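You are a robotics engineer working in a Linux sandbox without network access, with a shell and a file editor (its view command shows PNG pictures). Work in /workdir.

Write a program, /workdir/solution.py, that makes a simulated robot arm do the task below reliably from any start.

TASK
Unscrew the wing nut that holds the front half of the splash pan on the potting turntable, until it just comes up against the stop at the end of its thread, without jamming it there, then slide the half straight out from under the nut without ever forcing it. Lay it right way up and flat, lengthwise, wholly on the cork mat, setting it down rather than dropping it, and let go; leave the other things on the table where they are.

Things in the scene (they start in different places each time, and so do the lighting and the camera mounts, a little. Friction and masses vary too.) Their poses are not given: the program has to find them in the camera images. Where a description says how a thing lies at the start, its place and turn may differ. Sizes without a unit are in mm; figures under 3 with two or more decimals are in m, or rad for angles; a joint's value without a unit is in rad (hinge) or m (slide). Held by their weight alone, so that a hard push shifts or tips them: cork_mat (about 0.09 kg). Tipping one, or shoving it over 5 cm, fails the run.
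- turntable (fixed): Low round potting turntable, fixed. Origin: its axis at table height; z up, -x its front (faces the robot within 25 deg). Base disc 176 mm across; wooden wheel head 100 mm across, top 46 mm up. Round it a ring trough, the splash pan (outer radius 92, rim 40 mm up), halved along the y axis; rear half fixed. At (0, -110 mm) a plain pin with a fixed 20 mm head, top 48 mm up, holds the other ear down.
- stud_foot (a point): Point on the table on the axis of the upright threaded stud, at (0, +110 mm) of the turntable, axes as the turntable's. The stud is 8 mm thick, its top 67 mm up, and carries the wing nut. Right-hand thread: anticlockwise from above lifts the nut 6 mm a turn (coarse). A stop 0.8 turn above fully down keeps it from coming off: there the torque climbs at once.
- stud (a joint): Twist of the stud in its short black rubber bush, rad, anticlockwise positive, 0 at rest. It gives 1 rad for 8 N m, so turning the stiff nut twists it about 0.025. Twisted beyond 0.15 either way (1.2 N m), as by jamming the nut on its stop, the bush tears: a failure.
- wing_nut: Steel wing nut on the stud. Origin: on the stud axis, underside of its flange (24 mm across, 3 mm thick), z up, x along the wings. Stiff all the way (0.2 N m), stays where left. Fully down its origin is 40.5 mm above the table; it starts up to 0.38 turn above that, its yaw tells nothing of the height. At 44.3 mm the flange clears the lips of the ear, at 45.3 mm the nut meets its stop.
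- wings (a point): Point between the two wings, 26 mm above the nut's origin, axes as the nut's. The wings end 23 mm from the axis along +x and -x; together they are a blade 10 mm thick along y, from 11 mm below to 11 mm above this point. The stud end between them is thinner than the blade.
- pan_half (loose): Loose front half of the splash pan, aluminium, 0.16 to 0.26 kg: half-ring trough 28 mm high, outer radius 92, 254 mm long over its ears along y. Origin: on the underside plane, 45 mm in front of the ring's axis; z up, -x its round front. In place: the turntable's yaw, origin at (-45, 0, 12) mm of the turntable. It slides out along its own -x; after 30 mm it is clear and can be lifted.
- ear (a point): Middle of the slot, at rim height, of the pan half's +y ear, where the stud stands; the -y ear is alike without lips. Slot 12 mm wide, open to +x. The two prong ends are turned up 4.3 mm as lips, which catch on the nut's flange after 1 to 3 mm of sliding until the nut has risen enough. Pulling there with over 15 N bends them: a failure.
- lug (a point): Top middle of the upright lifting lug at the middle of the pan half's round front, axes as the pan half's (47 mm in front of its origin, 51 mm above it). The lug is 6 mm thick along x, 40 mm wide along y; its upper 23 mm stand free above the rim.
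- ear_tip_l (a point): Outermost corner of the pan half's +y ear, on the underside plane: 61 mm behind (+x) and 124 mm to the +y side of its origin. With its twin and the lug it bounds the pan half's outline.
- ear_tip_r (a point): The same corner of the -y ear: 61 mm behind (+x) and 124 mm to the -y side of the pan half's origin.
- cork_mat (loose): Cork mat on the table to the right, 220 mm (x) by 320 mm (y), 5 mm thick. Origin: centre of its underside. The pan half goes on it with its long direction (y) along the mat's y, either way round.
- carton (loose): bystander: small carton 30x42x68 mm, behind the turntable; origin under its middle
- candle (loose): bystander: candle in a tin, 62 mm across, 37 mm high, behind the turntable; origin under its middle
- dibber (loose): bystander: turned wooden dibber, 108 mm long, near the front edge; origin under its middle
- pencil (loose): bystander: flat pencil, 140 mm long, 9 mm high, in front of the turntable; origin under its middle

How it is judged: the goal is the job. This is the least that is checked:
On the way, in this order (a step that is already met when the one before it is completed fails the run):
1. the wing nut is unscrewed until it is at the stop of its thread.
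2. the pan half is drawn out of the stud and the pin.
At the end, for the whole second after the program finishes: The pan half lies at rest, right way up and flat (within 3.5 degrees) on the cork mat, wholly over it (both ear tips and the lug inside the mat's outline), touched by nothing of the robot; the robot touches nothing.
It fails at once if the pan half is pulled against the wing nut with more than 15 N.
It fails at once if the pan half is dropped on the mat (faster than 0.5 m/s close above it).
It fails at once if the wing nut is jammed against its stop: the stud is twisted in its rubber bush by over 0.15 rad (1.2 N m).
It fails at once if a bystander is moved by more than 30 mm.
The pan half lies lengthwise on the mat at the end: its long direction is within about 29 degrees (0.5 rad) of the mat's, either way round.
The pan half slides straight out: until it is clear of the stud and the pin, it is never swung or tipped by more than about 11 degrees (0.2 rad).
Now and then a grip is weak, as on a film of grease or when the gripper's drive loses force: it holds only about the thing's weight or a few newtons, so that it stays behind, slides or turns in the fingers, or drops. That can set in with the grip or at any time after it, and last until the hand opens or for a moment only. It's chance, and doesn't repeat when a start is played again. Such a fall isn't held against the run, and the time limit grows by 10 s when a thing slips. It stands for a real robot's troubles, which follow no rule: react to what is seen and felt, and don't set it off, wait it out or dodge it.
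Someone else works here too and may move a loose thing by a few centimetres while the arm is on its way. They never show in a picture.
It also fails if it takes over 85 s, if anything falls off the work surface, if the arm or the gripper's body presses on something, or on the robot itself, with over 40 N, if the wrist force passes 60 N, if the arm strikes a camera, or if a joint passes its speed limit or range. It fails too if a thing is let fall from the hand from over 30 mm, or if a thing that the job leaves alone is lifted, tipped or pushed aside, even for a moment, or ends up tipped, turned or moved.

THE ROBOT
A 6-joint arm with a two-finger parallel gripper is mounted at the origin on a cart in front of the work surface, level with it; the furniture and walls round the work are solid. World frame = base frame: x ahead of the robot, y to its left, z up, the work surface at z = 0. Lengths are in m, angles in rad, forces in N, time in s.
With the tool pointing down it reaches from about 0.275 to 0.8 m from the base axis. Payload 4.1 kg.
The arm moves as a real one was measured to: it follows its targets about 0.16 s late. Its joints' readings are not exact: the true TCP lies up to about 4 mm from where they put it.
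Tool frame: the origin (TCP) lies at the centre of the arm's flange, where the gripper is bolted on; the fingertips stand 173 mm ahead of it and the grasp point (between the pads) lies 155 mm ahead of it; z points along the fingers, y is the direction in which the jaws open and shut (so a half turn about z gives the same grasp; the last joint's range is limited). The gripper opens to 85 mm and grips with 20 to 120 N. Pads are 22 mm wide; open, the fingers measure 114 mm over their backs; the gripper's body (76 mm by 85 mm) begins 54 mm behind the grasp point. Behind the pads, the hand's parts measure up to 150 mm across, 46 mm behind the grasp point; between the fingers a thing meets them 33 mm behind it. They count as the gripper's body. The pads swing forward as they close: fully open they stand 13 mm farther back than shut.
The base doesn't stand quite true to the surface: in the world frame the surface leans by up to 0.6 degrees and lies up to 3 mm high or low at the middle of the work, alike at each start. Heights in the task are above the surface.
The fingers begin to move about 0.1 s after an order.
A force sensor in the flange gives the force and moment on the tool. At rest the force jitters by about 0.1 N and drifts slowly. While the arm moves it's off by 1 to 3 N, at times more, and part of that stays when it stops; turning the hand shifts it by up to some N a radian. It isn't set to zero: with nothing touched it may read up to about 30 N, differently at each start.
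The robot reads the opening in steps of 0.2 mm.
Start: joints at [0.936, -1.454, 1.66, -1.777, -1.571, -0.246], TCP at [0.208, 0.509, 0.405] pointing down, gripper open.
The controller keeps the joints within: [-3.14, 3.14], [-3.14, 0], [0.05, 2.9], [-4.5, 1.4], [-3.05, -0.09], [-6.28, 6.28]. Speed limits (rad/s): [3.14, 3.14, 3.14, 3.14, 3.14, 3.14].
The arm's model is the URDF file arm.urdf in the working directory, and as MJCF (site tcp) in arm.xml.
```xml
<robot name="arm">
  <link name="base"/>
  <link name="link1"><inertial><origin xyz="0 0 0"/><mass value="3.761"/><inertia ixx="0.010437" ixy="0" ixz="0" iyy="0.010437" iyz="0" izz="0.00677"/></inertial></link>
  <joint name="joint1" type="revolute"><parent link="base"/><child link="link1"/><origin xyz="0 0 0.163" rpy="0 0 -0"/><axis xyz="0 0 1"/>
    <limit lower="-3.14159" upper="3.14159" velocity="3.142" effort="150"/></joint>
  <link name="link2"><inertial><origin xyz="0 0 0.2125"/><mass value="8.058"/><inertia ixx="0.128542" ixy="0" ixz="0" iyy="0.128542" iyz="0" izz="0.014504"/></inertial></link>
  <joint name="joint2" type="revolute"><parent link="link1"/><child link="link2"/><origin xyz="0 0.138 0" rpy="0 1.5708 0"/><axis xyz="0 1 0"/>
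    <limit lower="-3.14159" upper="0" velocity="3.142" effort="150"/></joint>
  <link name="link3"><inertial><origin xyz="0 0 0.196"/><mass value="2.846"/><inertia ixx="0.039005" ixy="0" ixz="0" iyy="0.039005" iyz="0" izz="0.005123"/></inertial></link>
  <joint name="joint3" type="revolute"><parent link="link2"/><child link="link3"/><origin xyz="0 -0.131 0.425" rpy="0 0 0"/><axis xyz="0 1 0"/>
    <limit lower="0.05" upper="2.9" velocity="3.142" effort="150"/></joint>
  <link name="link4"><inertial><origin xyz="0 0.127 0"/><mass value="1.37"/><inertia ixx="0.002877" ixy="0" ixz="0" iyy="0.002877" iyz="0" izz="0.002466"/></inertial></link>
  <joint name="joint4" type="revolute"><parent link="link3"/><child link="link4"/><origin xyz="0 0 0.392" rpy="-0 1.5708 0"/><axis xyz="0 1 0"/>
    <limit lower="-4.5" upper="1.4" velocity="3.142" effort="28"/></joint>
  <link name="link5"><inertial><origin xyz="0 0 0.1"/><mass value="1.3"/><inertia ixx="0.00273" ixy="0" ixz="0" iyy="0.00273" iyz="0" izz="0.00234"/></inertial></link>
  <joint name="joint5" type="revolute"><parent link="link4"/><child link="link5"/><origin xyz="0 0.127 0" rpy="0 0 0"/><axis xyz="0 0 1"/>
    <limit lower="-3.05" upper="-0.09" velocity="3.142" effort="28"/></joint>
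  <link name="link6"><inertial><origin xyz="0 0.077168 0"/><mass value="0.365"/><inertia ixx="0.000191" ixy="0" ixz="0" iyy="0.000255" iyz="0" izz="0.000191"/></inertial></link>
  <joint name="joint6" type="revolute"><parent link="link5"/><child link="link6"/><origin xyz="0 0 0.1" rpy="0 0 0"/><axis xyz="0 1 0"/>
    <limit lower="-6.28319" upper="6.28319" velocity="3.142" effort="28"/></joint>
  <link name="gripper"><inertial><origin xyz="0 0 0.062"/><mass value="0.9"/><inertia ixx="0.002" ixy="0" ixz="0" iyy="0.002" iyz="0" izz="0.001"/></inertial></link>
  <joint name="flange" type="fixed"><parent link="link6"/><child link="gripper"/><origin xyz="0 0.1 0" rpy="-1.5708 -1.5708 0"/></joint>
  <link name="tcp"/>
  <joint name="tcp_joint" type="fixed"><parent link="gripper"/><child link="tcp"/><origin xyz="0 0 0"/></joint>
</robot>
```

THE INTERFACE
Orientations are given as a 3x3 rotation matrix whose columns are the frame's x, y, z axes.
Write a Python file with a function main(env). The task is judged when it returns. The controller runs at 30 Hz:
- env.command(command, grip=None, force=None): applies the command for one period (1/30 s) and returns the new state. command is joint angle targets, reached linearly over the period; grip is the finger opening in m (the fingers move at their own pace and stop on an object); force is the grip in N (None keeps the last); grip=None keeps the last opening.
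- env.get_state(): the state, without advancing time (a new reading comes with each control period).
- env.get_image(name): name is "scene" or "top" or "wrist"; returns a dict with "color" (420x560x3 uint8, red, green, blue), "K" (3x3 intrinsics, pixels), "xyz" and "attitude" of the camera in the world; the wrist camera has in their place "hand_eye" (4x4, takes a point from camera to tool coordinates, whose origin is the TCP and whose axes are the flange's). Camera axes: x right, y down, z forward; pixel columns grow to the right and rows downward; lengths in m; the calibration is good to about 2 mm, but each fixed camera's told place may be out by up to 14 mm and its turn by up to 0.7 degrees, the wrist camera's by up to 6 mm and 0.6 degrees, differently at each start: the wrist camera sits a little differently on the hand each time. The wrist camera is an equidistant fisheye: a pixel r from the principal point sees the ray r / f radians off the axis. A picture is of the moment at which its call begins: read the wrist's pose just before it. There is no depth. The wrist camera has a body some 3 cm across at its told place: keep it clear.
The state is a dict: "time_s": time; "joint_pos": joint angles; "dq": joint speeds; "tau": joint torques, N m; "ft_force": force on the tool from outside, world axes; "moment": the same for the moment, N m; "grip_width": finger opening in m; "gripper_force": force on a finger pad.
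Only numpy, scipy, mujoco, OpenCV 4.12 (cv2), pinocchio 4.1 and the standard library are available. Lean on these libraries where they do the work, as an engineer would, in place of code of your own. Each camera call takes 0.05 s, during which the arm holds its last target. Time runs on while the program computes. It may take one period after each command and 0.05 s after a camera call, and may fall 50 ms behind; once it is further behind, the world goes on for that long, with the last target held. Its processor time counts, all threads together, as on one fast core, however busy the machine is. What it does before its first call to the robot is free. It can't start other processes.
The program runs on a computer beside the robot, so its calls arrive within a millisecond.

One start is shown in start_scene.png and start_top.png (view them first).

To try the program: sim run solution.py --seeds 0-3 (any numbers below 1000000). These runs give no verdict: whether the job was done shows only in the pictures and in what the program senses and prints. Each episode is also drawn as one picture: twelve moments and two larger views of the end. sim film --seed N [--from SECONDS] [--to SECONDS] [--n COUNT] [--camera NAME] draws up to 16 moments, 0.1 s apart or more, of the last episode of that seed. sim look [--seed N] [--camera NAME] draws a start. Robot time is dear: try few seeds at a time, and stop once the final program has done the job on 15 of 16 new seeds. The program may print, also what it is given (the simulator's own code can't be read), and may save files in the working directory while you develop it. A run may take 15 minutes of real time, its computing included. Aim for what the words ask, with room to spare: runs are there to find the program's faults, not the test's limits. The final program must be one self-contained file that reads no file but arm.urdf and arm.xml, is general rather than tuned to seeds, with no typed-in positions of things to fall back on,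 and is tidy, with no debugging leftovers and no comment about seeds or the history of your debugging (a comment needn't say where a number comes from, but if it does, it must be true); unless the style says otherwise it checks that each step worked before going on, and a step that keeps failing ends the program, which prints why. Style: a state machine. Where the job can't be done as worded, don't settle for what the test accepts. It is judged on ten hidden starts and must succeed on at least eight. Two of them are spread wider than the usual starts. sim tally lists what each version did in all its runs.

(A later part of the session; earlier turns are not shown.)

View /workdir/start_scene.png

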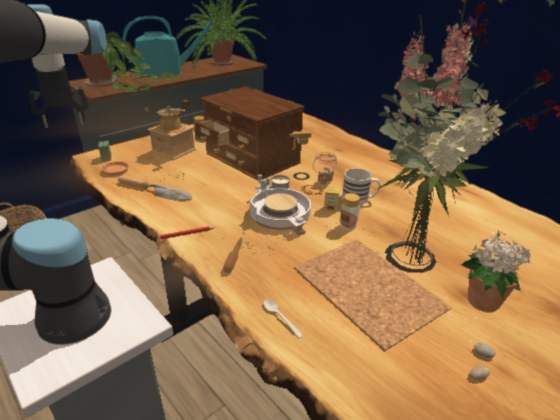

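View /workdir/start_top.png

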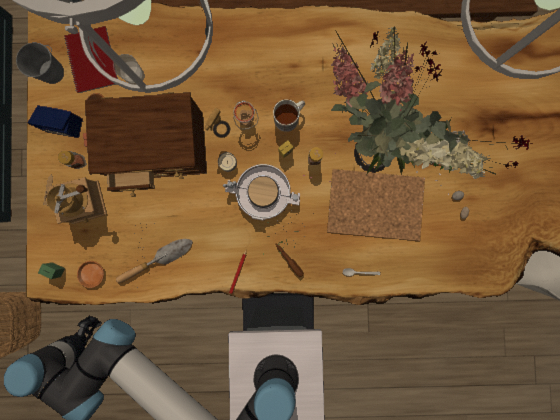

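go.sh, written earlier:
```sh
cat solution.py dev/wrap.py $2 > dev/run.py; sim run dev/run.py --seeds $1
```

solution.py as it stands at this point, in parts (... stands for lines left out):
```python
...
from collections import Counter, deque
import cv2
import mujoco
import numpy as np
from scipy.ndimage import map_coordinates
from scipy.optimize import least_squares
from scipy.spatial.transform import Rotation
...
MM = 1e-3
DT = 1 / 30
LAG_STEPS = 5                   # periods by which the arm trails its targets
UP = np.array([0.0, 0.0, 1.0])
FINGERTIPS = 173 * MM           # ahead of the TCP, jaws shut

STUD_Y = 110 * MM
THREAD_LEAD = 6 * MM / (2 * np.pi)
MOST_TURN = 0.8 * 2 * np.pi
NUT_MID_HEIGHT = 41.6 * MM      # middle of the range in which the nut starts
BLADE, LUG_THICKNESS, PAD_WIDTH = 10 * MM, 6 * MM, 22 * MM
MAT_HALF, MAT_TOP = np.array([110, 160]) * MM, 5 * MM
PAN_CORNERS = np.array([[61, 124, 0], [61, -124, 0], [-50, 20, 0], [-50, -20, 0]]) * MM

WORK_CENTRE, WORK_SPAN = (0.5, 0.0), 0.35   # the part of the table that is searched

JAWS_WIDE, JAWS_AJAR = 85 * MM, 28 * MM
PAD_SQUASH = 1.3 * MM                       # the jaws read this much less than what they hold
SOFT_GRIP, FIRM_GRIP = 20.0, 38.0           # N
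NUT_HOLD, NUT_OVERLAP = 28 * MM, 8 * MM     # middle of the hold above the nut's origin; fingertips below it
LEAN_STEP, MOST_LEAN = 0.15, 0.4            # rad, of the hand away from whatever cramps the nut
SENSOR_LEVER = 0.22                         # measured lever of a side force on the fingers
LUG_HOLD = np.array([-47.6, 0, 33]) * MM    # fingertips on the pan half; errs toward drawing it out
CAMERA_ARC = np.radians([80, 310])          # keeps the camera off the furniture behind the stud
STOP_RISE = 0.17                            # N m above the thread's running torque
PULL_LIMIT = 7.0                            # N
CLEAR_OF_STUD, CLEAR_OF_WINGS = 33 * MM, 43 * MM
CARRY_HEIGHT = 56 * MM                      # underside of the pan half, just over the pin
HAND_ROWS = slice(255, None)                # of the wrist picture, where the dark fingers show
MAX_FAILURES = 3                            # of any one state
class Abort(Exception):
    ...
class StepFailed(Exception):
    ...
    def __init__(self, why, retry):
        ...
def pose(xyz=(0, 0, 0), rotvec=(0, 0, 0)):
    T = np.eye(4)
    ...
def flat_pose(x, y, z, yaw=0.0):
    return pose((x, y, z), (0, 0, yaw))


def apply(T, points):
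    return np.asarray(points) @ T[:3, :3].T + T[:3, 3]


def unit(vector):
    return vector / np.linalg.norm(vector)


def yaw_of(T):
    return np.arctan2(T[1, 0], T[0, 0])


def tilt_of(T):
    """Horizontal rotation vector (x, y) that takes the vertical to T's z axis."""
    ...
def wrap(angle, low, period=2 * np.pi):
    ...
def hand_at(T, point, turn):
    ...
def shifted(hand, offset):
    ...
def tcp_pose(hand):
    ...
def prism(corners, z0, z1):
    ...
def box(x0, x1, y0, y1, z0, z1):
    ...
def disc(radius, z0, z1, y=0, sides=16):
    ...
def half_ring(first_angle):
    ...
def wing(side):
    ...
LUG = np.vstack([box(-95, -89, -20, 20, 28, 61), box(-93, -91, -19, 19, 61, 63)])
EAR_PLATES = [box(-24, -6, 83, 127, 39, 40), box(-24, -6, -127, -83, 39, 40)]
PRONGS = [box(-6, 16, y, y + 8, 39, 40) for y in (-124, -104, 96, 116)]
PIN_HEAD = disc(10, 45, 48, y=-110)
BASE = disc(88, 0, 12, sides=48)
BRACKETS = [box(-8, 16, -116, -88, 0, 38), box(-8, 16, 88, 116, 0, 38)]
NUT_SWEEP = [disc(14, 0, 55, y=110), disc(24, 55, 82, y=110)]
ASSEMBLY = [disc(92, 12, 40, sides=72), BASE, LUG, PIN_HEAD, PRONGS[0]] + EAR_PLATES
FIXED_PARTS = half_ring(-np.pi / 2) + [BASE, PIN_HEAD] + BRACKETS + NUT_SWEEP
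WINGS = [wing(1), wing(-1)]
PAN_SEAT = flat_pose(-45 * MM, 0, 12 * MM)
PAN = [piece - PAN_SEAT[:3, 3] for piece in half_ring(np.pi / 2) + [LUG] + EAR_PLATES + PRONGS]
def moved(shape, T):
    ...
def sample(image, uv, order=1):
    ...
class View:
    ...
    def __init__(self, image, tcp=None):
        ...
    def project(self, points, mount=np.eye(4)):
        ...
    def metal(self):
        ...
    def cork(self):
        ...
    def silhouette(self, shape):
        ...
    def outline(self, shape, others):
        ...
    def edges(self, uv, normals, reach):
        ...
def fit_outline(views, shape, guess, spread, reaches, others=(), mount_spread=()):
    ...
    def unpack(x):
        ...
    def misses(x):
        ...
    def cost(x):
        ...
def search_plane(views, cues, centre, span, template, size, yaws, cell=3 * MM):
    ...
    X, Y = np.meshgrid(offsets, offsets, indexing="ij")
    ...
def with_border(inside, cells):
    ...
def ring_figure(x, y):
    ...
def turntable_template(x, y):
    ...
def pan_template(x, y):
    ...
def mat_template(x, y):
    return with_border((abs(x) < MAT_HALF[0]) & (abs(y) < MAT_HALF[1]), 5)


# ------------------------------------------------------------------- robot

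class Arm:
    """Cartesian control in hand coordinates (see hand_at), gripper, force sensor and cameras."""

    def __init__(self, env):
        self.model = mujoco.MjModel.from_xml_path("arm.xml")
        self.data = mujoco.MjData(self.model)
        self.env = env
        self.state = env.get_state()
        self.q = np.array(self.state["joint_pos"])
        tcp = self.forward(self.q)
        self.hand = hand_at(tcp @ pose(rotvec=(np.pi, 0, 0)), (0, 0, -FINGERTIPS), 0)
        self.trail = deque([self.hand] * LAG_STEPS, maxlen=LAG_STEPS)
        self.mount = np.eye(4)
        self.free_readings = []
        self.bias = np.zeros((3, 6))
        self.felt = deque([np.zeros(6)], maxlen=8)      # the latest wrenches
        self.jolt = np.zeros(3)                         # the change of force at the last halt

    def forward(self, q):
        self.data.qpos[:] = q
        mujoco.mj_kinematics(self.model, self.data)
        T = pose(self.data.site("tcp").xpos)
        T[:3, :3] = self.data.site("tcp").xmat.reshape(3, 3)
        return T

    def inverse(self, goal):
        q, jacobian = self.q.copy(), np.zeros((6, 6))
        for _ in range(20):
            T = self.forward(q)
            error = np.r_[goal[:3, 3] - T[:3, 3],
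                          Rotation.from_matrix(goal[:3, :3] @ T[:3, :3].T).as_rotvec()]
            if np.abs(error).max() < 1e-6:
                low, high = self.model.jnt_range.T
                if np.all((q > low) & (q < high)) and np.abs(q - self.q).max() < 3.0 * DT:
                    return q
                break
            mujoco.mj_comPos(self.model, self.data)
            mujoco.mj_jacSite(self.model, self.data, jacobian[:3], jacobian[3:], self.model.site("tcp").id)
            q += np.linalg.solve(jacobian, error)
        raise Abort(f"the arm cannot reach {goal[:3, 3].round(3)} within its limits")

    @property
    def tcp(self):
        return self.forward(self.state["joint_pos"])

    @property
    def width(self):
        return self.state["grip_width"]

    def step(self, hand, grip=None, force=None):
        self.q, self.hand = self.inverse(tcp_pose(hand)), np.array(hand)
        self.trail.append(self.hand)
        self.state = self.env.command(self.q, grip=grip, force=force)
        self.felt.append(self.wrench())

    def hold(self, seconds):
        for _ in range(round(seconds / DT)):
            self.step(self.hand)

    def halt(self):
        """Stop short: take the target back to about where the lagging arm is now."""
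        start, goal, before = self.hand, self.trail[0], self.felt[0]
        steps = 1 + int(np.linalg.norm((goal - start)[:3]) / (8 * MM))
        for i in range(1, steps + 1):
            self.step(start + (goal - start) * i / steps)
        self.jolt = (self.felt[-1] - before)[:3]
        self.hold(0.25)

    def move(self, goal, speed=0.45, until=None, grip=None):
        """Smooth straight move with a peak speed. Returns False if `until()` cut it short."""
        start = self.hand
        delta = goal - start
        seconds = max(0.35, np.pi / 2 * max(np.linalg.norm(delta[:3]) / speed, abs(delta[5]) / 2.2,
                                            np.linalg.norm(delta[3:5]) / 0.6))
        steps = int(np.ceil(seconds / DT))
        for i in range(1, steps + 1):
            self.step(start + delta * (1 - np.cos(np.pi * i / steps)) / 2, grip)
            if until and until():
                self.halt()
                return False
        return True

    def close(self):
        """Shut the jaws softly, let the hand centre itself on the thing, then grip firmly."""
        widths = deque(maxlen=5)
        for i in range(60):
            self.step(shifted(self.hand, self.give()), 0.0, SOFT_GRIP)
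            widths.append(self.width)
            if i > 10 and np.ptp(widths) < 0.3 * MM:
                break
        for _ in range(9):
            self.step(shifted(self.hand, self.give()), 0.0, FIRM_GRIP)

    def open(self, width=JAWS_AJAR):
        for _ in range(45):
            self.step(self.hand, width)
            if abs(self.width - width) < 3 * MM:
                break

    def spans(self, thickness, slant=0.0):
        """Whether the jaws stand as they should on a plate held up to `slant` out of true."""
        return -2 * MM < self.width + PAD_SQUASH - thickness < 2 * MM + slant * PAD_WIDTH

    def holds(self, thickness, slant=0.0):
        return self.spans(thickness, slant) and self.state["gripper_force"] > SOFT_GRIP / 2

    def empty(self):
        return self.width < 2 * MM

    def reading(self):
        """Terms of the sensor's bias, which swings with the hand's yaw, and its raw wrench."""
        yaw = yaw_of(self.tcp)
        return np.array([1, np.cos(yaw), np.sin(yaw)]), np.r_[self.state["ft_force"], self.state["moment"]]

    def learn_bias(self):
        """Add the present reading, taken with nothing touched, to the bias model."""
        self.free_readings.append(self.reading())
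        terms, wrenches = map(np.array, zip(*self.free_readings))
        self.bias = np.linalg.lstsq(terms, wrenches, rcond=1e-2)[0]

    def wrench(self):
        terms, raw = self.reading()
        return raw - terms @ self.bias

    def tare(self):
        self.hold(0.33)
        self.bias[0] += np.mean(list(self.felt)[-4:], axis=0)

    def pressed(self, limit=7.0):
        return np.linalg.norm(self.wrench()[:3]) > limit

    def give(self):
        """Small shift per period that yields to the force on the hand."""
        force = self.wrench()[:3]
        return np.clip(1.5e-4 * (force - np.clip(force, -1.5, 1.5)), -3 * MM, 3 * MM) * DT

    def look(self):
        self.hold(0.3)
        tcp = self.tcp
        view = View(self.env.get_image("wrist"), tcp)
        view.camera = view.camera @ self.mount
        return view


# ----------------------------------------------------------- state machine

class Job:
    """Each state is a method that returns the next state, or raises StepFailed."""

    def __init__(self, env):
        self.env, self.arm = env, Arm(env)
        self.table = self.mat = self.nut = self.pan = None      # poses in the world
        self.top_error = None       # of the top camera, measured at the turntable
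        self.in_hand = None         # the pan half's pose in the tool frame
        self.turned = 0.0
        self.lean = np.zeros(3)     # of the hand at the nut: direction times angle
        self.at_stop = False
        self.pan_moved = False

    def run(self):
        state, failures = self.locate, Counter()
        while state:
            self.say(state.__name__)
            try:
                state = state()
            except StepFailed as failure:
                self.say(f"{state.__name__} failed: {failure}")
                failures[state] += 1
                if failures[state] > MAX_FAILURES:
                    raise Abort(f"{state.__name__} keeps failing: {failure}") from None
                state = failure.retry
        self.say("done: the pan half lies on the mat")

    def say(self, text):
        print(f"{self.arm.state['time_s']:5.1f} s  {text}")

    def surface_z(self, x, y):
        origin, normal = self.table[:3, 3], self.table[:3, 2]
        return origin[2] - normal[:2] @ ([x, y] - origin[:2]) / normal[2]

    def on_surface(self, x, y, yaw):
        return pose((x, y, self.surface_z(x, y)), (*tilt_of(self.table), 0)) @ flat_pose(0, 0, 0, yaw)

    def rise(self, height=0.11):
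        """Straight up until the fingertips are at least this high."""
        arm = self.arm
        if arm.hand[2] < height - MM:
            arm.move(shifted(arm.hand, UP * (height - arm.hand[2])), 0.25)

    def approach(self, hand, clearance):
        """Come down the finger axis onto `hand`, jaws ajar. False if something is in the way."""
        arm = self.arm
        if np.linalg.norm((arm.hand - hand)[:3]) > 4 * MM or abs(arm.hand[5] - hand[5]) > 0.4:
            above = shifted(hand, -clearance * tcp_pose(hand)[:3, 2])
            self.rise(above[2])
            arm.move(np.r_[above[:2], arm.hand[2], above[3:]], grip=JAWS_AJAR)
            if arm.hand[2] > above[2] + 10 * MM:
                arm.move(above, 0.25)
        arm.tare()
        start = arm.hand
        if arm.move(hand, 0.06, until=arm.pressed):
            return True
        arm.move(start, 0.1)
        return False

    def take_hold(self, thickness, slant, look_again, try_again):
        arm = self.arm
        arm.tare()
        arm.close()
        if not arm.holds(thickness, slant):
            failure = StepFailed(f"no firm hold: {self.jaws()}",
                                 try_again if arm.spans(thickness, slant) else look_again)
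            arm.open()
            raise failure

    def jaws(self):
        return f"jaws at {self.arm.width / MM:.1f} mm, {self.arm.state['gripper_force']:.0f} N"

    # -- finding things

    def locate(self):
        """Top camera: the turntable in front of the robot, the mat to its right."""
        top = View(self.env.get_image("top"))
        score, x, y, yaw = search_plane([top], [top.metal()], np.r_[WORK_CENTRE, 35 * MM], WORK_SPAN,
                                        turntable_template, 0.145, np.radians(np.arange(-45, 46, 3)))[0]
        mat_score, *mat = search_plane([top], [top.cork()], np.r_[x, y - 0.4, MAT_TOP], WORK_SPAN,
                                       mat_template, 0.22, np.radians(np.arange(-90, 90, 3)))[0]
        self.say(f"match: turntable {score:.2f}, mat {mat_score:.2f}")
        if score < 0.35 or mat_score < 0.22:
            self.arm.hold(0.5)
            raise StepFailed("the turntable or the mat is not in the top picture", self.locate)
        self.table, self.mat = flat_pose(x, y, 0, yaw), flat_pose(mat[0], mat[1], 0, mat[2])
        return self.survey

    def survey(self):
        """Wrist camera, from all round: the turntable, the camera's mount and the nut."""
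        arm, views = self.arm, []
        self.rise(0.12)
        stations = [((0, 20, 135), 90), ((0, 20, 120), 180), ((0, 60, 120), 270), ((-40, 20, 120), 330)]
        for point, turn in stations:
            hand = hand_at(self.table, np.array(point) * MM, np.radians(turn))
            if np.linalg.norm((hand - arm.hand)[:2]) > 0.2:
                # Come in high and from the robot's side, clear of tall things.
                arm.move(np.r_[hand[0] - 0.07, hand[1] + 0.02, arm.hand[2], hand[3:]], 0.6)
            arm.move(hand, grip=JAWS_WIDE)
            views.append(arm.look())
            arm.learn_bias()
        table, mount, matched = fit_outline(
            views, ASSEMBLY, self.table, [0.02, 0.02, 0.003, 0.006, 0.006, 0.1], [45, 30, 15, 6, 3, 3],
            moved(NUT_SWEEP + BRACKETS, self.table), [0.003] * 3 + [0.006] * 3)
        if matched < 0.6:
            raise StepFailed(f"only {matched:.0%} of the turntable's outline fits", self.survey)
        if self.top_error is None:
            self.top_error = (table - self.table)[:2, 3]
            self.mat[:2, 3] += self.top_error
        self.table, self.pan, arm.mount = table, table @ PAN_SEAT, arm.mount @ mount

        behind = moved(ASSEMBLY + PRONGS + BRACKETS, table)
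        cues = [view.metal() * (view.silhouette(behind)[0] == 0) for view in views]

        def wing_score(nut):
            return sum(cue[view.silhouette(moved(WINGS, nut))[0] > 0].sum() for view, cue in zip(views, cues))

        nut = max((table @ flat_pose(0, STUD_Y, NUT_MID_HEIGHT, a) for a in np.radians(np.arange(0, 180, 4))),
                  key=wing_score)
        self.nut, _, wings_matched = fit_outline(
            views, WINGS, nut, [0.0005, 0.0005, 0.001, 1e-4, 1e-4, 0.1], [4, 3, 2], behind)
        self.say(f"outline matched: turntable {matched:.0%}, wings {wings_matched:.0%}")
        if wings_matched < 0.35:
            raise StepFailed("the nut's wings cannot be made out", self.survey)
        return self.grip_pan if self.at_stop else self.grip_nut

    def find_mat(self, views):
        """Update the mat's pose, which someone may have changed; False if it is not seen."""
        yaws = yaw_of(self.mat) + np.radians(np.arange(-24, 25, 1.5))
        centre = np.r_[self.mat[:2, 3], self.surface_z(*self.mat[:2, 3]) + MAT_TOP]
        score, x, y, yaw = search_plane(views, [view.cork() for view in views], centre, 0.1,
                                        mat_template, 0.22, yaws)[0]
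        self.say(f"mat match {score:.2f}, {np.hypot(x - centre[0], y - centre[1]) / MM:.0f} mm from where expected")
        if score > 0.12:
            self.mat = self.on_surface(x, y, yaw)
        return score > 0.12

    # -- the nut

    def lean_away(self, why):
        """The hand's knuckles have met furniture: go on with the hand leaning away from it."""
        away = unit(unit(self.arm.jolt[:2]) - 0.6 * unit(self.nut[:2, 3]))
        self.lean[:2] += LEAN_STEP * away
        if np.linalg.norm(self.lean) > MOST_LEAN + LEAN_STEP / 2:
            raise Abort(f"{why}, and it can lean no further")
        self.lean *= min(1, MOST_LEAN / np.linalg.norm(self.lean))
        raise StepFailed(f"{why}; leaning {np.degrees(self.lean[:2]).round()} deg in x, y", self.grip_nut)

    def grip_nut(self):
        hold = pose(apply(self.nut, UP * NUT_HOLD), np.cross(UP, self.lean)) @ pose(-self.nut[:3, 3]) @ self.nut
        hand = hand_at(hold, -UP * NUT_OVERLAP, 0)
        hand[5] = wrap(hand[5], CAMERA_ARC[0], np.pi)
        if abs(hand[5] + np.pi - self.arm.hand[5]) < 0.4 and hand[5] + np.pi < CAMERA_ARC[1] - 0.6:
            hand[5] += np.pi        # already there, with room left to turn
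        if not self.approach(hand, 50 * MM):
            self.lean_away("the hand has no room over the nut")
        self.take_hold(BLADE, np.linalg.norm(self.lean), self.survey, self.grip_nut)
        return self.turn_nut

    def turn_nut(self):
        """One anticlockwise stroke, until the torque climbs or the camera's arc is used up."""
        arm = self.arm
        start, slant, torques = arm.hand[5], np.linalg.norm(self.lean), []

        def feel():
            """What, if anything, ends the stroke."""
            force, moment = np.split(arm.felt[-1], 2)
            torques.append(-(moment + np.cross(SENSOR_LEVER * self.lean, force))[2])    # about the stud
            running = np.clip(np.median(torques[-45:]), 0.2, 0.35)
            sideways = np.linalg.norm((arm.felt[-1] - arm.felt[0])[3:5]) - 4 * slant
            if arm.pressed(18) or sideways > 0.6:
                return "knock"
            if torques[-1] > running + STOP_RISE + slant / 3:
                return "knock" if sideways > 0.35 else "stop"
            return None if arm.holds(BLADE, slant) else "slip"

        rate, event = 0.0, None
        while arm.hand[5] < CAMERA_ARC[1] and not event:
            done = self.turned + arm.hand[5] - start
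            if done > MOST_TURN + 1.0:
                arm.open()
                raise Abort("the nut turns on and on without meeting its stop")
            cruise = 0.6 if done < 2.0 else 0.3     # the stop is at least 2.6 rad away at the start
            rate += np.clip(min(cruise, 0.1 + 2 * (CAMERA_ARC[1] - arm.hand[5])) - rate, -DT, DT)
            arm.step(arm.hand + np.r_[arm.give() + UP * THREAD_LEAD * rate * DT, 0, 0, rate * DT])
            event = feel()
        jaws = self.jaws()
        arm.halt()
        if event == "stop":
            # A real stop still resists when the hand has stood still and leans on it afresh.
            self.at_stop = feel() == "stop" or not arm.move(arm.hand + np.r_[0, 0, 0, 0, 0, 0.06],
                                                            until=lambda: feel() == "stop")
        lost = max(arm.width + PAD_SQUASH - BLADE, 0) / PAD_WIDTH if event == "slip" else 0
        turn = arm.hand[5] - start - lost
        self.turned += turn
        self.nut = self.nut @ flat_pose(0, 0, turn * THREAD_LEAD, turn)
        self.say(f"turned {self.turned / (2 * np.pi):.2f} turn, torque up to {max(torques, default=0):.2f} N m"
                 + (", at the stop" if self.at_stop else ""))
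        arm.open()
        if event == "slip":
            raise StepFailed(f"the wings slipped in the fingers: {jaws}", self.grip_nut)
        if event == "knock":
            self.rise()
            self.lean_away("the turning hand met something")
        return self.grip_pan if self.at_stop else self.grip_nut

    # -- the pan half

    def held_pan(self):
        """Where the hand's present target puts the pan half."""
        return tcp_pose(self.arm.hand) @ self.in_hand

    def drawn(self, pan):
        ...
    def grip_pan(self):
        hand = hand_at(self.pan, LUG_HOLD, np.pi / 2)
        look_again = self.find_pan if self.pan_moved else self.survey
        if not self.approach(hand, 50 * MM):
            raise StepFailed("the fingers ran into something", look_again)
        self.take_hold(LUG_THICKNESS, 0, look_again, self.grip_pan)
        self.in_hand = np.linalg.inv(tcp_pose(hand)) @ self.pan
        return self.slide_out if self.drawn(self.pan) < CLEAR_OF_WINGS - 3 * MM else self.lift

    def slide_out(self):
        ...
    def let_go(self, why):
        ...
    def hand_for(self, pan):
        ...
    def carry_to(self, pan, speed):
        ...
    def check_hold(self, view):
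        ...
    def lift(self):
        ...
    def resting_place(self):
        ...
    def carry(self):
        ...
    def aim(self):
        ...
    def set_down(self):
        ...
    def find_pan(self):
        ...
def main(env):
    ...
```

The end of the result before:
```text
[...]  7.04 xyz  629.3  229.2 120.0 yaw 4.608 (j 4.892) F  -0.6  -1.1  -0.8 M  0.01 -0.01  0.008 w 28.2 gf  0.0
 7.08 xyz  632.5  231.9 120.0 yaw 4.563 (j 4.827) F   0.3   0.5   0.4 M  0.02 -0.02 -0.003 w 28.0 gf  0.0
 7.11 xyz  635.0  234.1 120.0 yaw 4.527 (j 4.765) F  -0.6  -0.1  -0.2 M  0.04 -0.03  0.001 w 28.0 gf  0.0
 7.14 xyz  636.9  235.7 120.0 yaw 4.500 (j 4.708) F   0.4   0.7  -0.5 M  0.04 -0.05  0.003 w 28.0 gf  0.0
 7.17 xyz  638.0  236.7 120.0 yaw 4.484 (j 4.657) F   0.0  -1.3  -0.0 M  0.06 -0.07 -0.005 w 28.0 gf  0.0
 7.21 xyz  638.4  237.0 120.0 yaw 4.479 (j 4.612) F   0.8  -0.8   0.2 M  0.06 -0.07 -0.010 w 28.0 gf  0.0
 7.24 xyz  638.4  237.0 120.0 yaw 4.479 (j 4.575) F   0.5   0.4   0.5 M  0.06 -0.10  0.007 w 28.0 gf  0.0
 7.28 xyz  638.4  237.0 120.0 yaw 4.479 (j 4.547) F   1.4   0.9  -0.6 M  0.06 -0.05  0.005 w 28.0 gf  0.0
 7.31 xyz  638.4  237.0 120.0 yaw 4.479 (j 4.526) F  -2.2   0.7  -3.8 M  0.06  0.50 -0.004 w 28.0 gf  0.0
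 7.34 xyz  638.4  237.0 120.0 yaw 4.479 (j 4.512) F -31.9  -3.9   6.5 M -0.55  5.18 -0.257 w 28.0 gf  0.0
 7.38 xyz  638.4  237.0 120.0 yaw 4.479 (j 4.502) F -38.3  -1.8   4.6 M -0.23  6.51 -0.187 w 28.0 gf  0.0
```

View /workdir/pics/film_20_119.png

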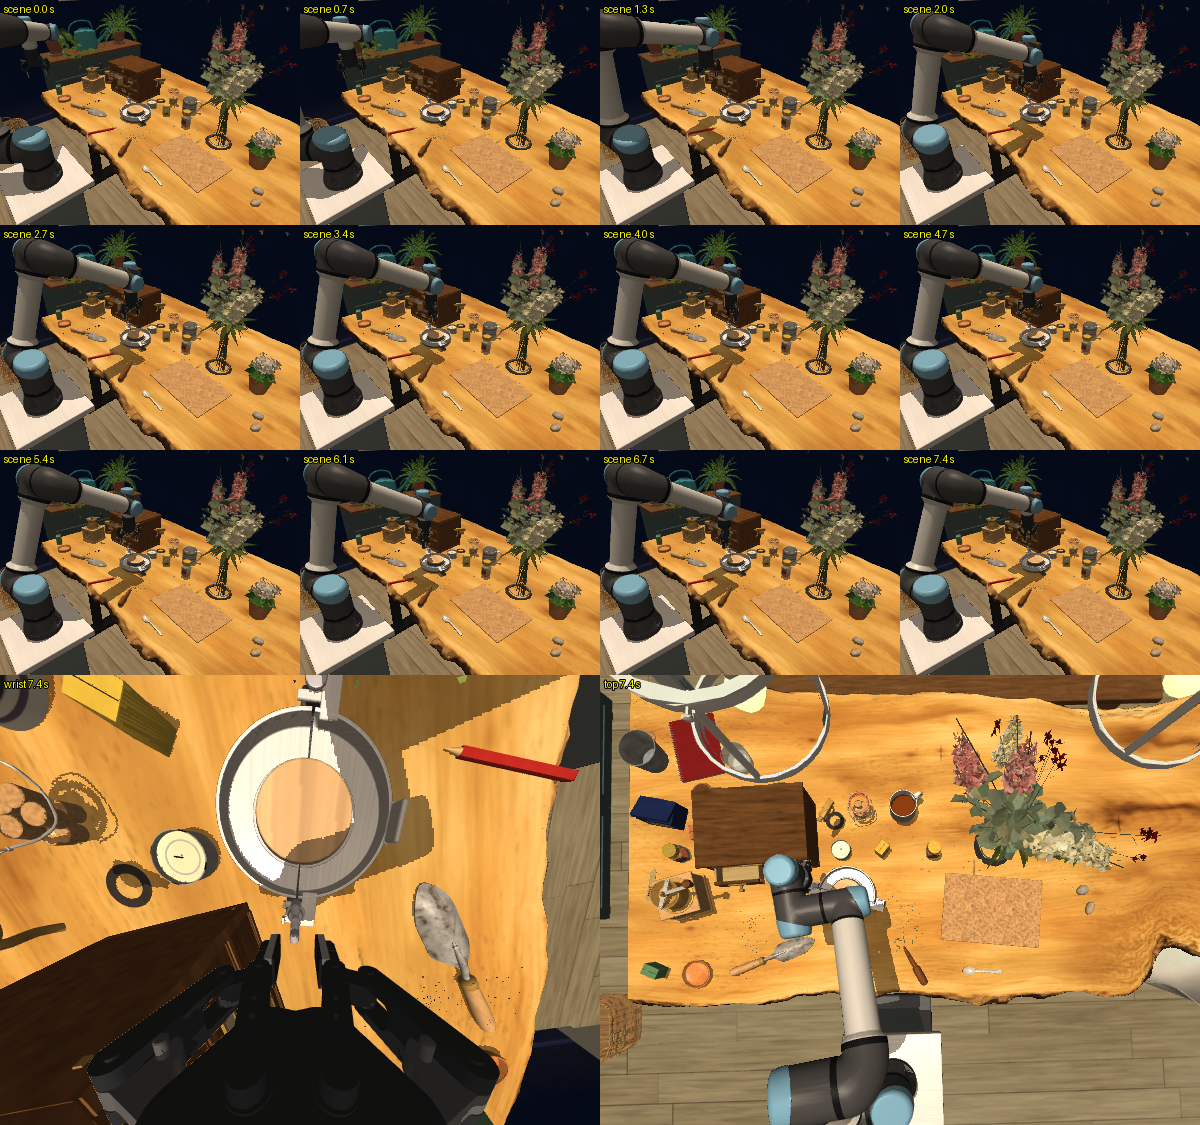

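```bash
cd /workdir; cp solution.py dev/v_lean.py; python3 - <<'E'
s=open('solution.py').read()
def rep(a,b):
    global s
    assert s.count(a)==1,a
    s=s.replace(a,b)
def between(a,b,new):
    global s
    i=s.index(a); j=s.index(b,i); s=s[:i]+new+s[j:]
between("NUT_HOLD, NUT_OVERLAP","SENSOR_LEVER","""NUT_HOLD, NUT_OVERLAP = 29 * MM, 8 * MM     # middle of the hold above the nut's origin; fingertips beyond it
NUT_LEAN = 0.38                             # rad by which the hand leans back from the stud
NUT_SWING = np.radians(52)                  # of the leaning hand, to either side of the robot's base
""")
between("CAMERA_ARC =","STOP_RISE","")
rep("BLADE, LUG_THICKNESS, PAD_WIDTH = 10 * MM, 6 * MM, 22 * MM","BLADE, WING_SPAN, LUG_THICKNESS = 10 * MM, 46 * MM, 6 * MM")
rep("JAWS_WIDE, JAWS_AJAR = 85 * MM, 28 * MM","JAWS_WIDE, JAW_ROOM = 85 * MM, 20 * MM")
rep("        self.lean = np.zeros(3)     # of the hand at the nut: direction times angle\n","        self.across = None          # the size of what is between the jaws\n")
rep("        self.jolt = np.zeros(3)                         # the change of force at the last halt\n","")
rep("        self.jolt = (self.felt[-1] - before)[:3]\n","")
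rep("start, goal, before = self.hand, self.trail[0], self.felt[0]","start, goal = self.hand, self.trail[0]")
rep("np.linalg.norm(delta[3:5]) / 0.6","np.linalg.norm(delta[3:5]) / 1.0")
rep('''def unit(vector):
    return vector / np.linalg.norm(vector)


''','')
between("    def open(self","    def empty",'''    def open(self):
        """Open the jaws just enough to come off the thing."""
        width = min(max(self.width, LUG_THICKNESS) + JAW_ROOM, JAWS_WIDE)
        for _ in range(45):
            self.step(self.hand, width)
            if abs(self.width - width) < 3 * MM:
                break

    def spans(self, size):
        return abs(self.width + PAD_SQUASH - size) < 2.5 * MM

    def holds(self, size):
        return self.spans(size) and self.state["gripper_force"] > SOFT_GRIP / 2

''')
between("    def approach(self","    def jaws",'''    def grasp(self, hand, size, clearance, look_again, try_again):
        """Come down the finger axis onto `hand`, jaws a little wider than `size`, and take hold."""
        arm = self.arm
        if np.abs(arm.hand - hand).max() > 4 * MM:
            above = shifted(hand, -clearance * tcp_pose(hand)[:3, 2])
            self.rise(above[2])
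            arm.move(np.r_[above[:2], arm.hand[2], above[3:]], grip=size + JAW_ROOM)
            if arm.hand[2] > above[2] + 10 * MM:
                arm.move(above, 0.25)
            arm.tare()
            if not arm.move(hand, 0.07, until=arm.pressed):
                arm.move(above, 0.1)
                raise StepFailed("the hand ran into something", look_again)
        arm.tare()
        arm.close()
        self.across = size
        if not arm.holds(size):
            failure = StepFailed(f"no firm hold: {self.jaws()}", try_again if arm.spans(size) else look_again)
            arm.open()
            raise failure

''')
rep("self.rise(0.12)","self.rise(0.15)")
rep("[((0, 20, 135), 90), ((0, 20, 120), 180), ((0, 60, 120), 270), ((-40, 20, 120), 330)]","[((-10, 20, 155), 90), ((-10, 20, 150), 180), ((-20, 50, 150), 270), ((-45, 15, 150), 320)]")
rep("            if np.linalg.norm((hand - arm.hand)[:2]) > 0.2:","            if np.linalg.norm((hand - arm.hand)[:2]) > 0.25:")
between("    def lean_away","    # -- the pan half",'''    # A half turn of an upright hand would swing its knuckles and its camera into the
    # furniture that can stand close behind the stud. So the hand leans back toward the robot
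    # and works in quarter turns, holding the wings by their faces and by their ends in turn.

    def swing(self):
        """The first and the last heading of the leaning hand."""
        to_robot = np.pi + np.arctan2(self.nut[1, 3], self.nut[0, 3])
        return to_robot - NUT_SWING, to_robot + NUT_SWING

    def hand_on_nut(self, heading):
        hold = pose(apply(self.nut, UP * NUT_HOLD), (*tilt_of(self.table), 0))
        hand = hand_at(hold @ flat_pose(0, 0, 0, heading) @ pose(rotvec=(0, NUT_LEAN, 0)), -UP * NUT_OVERLAP, 0)
        hand[5] = wrap(hand[5], heading - np.pi)
        return hand

    def grip_nut(self):
        heading = wrap(yaw_of(self.nut), self.swing()[0], np.pi / 2)
        by_ends = abs(np.sin(heading - yaw_of(self.nut))) > 0.5
        self.grasp(self.hand_on_nut(heading), WING_SPAN if by_ends else BLADE, 32 * MM, self.survey, self.grip_nut)
        return self.turn_nut

    def turn_nut(self):
        """One anticlockwise stroke, until the torque climbs or the swing is used up."""
        arm = self.arm
        start, last, torques = arm.hand[5], self.swing()[1], []

        def advance(angle):
            heading = arm.hand[5]
            turn = self.hand_on_nut(heading + angle) - self.hand_on_nut(heading)
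            arm.step(shifted(arm.hand + turn, arm.give() + UP * THREAD_LEAD * angle))

        def feel():
            """What, if anything, ends the stroke."""
            force, moment = np.split(arm.felt[-1], 2)
            lever = -SENSOR_LEVER * arm.tcp[:3, 2]
            torques.append(-(moment + np.cross(lever, force))[2])       # about the stud
            climbs = torques[-1] > np.clip(np.median(torques[-45:]), 0.2, 0.3) + STOP_RISE
            if arm.pressed(18) or climbs and np.linalg.norm((arm.felt[-1] - arm.felt[0])[:3]) > 6:
                return "the turning hand met something"
            if not arm.holds(self.across):
                return f"the wings slipped in the fingers: {self.jaws()}"
            return "stop" if climbs else None

        rate, event = 0.0, None
        while arm.hand[5] < last and not event:
            done = self.turned + arm.hand[5] - start
            cruise = 0.6 if done < 2.0 else 0.3     # the stop is at least 2.6 rad away at the start
            rate += np.clip(min(cruise, 0.15 + 3 * (last - arm.hand[5])) - rate, -1.5 * DT, 1.5 * DT)
            advance(rate * DT)
            event = feel()
            if event == "stop":
                # A real stop still resists once the hand has stood still and leans on it afresh.
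                arm.halt()
                for _ in range(15):
                    if event := feel():
                        break
                    advance(0.15 * DT)
                rate = 0.15
        arm.halt()
        turn = arm.hand[5] - start
        self.turned += turn
        self.nut = self.nut @ flat_pose(0, 0, turn * THREAD_LEAD, turn)
        self.at_stop = event == "stop"
        self.say(f"turned {self.turned / (2 * np.pi):.2f} turn, torque up to {max(torques):.2f} N m"
                 + (", at the stop" if self.at_stop else ""))
        arm.open()
        if self.at_stop:
            return self.grip_pan
        if event:
            raise StepFailed(event, self.survey)
        if self.turned > MOST_TURN + 1.5:
            raise Abort("the nut turns on and on without meeting its stop")
        return self.grip_nut

''')
between("        look_again = self.find_pan if","        self.in_hand = np.linalg.inv(tcp_pose(hand))","""        self.grasp(hand, LUG_THICKNESS, 50 * MM, self.find_pan if self.pan_moved else self.survey, self.grip_pan)
""")
open('solution.py','w').write(s)
E
bash dev/go.sh 28,150,119
```

```text
seed 28: ran (48.83 s, 0.67 s of it while the program computed)
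  peaks (forces smoothed over 0.04 s; joint_speed as a share of its limit): {'wrist_N': 9.35, 'joint_speed': 0.74}
  printed:
      0.0 s  locate
      0.0 s  match: turntable 0.70, mat 0.82
      0.0 s  survey
      5.8 s  outline matched: turntable 96%, wings 91%
      5.8 s  grip_nut
      9.3 s  turn_nut
     10.8 s  turned 0.07 turn, torque up to 0.31 N m
     11.0 s  grip_nut
     14.6 s  turn_nut
     17.9 s  turned 0.32 turn, torque up to 0.37 N m
     18.2 s  grip_nut
     21.8 s  turn_nut
     26.4 s  turned 0.50 turn, torque up to 0.50 N m, at the stop
     26.6 s  grip_pan
     31.6 s  slide_out
     36.5 s  slid out, peak pull 2.0 N
     36.5 s  lift
     37.4 s  in hand: matched 60%, off by 1.3 mm and 0.4 deg
     37.8 s  carry
     40.9 s  aim
     41.2 s  in hand: matched 91%, off by 1.2 mm and 0.7 deg
     41.2 s  mat match 0.28, 7 mm from where expected
     41.2 s  set_down
     42.2 s  in hand: matched 91%, off by 1.3 mm and 0.7 deg
     42.2 s  mat match 0.36, 3 mm from where expected
     44.5 s  touched down +3.9 mm from the expected height
     44.7 s  find_pan
     47.3 s  pan half matched 89%, leaning 0.7 deg
     47.3 s  mat match 0.65, 0 mm from where expected
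     47.3 s  36 mm inside the mat's edge, turned 0 deg
     47.3 s  done: the pan half lies on the mat
    dev/log_569_231.pkl tilt [ 1.2 -2.5] z -0.0
seed 150: ran (47.42 s, 0.62 s of it while the program computed)
  peaks (forces smoothed over 0.04 s; joint_speed as a share of its limit): {'wrist_N': 6.84, 'joint_speed': 0.74}
  printed:
      0.0 s  locate
      0.0 s  match: turntable 0.69, mat 0.77
      0.0 s  survey
      6.2 s  outline matched: turntable 98%, wings 88%
      6.2 s  grip_nut
      9.9 s  turn_nut
     11.3 s  turned 0.06 turn, torque up to 0.24 N m
     11.5 s  grip_nut
     15.1 s  turn_nut
     18.5 s  turned 0.31 turn, torque up to 0.33 N m
     18.7 s  grip_nut
     22.3 s  turn_nut
     26.2 s  turned 0.46 turn, torque up to 0.45 N m, at the stop
     26.5 s  grip_pan
     31.0 s  slide_out
     35.9 s  slid out, peak pull 2.0 N
     35.9 s  lift
     36.7 s  in hand: matched 68%, off by 0.7 mm and 1.0 deg
     37.2 s  carry
     39.5 s  aim
     39.8 s  in hand: matched 90%, off by 0.8 mm and 0.8 deg
     39.8 s  mat match 0.32, 11 mm from where expected
     39.8 s  set_down
     40.8 s  in hand: matched 91%, off by 0.8 mm and 0.9 deg
     40.8 s  mat match 0.44, 0 mm from where expected
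     43.0 s  touched down +3.9 mm from the expected height
     43.3 s  find_pan
     45.9 s  pan half matched 89%, leaning 1.1 deg
     45.9 s  mat match 0.67, 3 mm from where expected
     45.9 s  36 mm inside the mat's edge, turned 0 deg
     45.9 s  done: the pan half lies on the mat
    dev/log_634_109.pkl tilt [ 2.4 -0.9] z -0.2
seed 119: ran (54.28 s, 0.65 s of it while the program computed)
  peaks (forces smoothed over 0.04 s; joint_speed as a share of its limit): {'wrist_N': 6.76, 'joint_speed': 0.74}; upsets: ['cork_mat was moved 27 mm at 45.7 s']
  printed:
      0.0 s  locate
      0.0 s  match: turntable 0.74, mat 0.75
      0.0 s  survey
      6.0 s  outline matched: turntable 97%, wings 93%
      6.0 s  grip_nut
     10.5 s  turn_nut
     13.7 s  turned 0.24 turn, torque up to 0.37 N m
     13.9 s  grip_nut
     17.5 s  turn_nut
     22.4 s  turned 0.49 turn, torque up to 0.37 N m
     22.6 s  grip_nut
     26.2 s  turn_nut
     32.3 s  turned 0.74 turn, torque up to 0.55 N m, at the stop
     32.5 s  grip_pan
     37.6 s  slide_out
     42.5 s  slid out, peak pull 1.6 N
     42.5 s  lift
     43.4 s  in hand: matched 69%, off by 1.0 mm and 1.1 deg
     43.8 s  carry
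     46.2 s  aim
     46.5 s  in hand: matched 91%, off by 1.1 mm and 0.9 deg
     46.5 s  mat match 0.30, 25 mm from where expected
     46.5 s  set_down
     47.6 s  in hand: matched 91%, off by 1.2 mm and 0.9 deg
     47.6 s  mat match 0.46, 0 mm from where expected
     49.9 s  touched down +3.2 mm from the expected height
     50.2 s  find_pan
     52.7 s  pan half matched 85%, leaning 0.7 deg
     52.7 s  mat match 0.70, 4 mm from where expected
     52.7 s  32 mm inside the mat's edge, turned 2 deg
     52.7 s  done: the pan half lies on the mat
    dev/log_606_132.pkl tilt [ 0.8 -1.9] z 2.2
seed 28 drawn, picture: /workdir/pics/film_23_28.png
seed 119 drawn, picture: /workdir/pics/film_23_119.png
seed 150 drawn, picture: /workdir/pics/film_23_150.png
3 run
```

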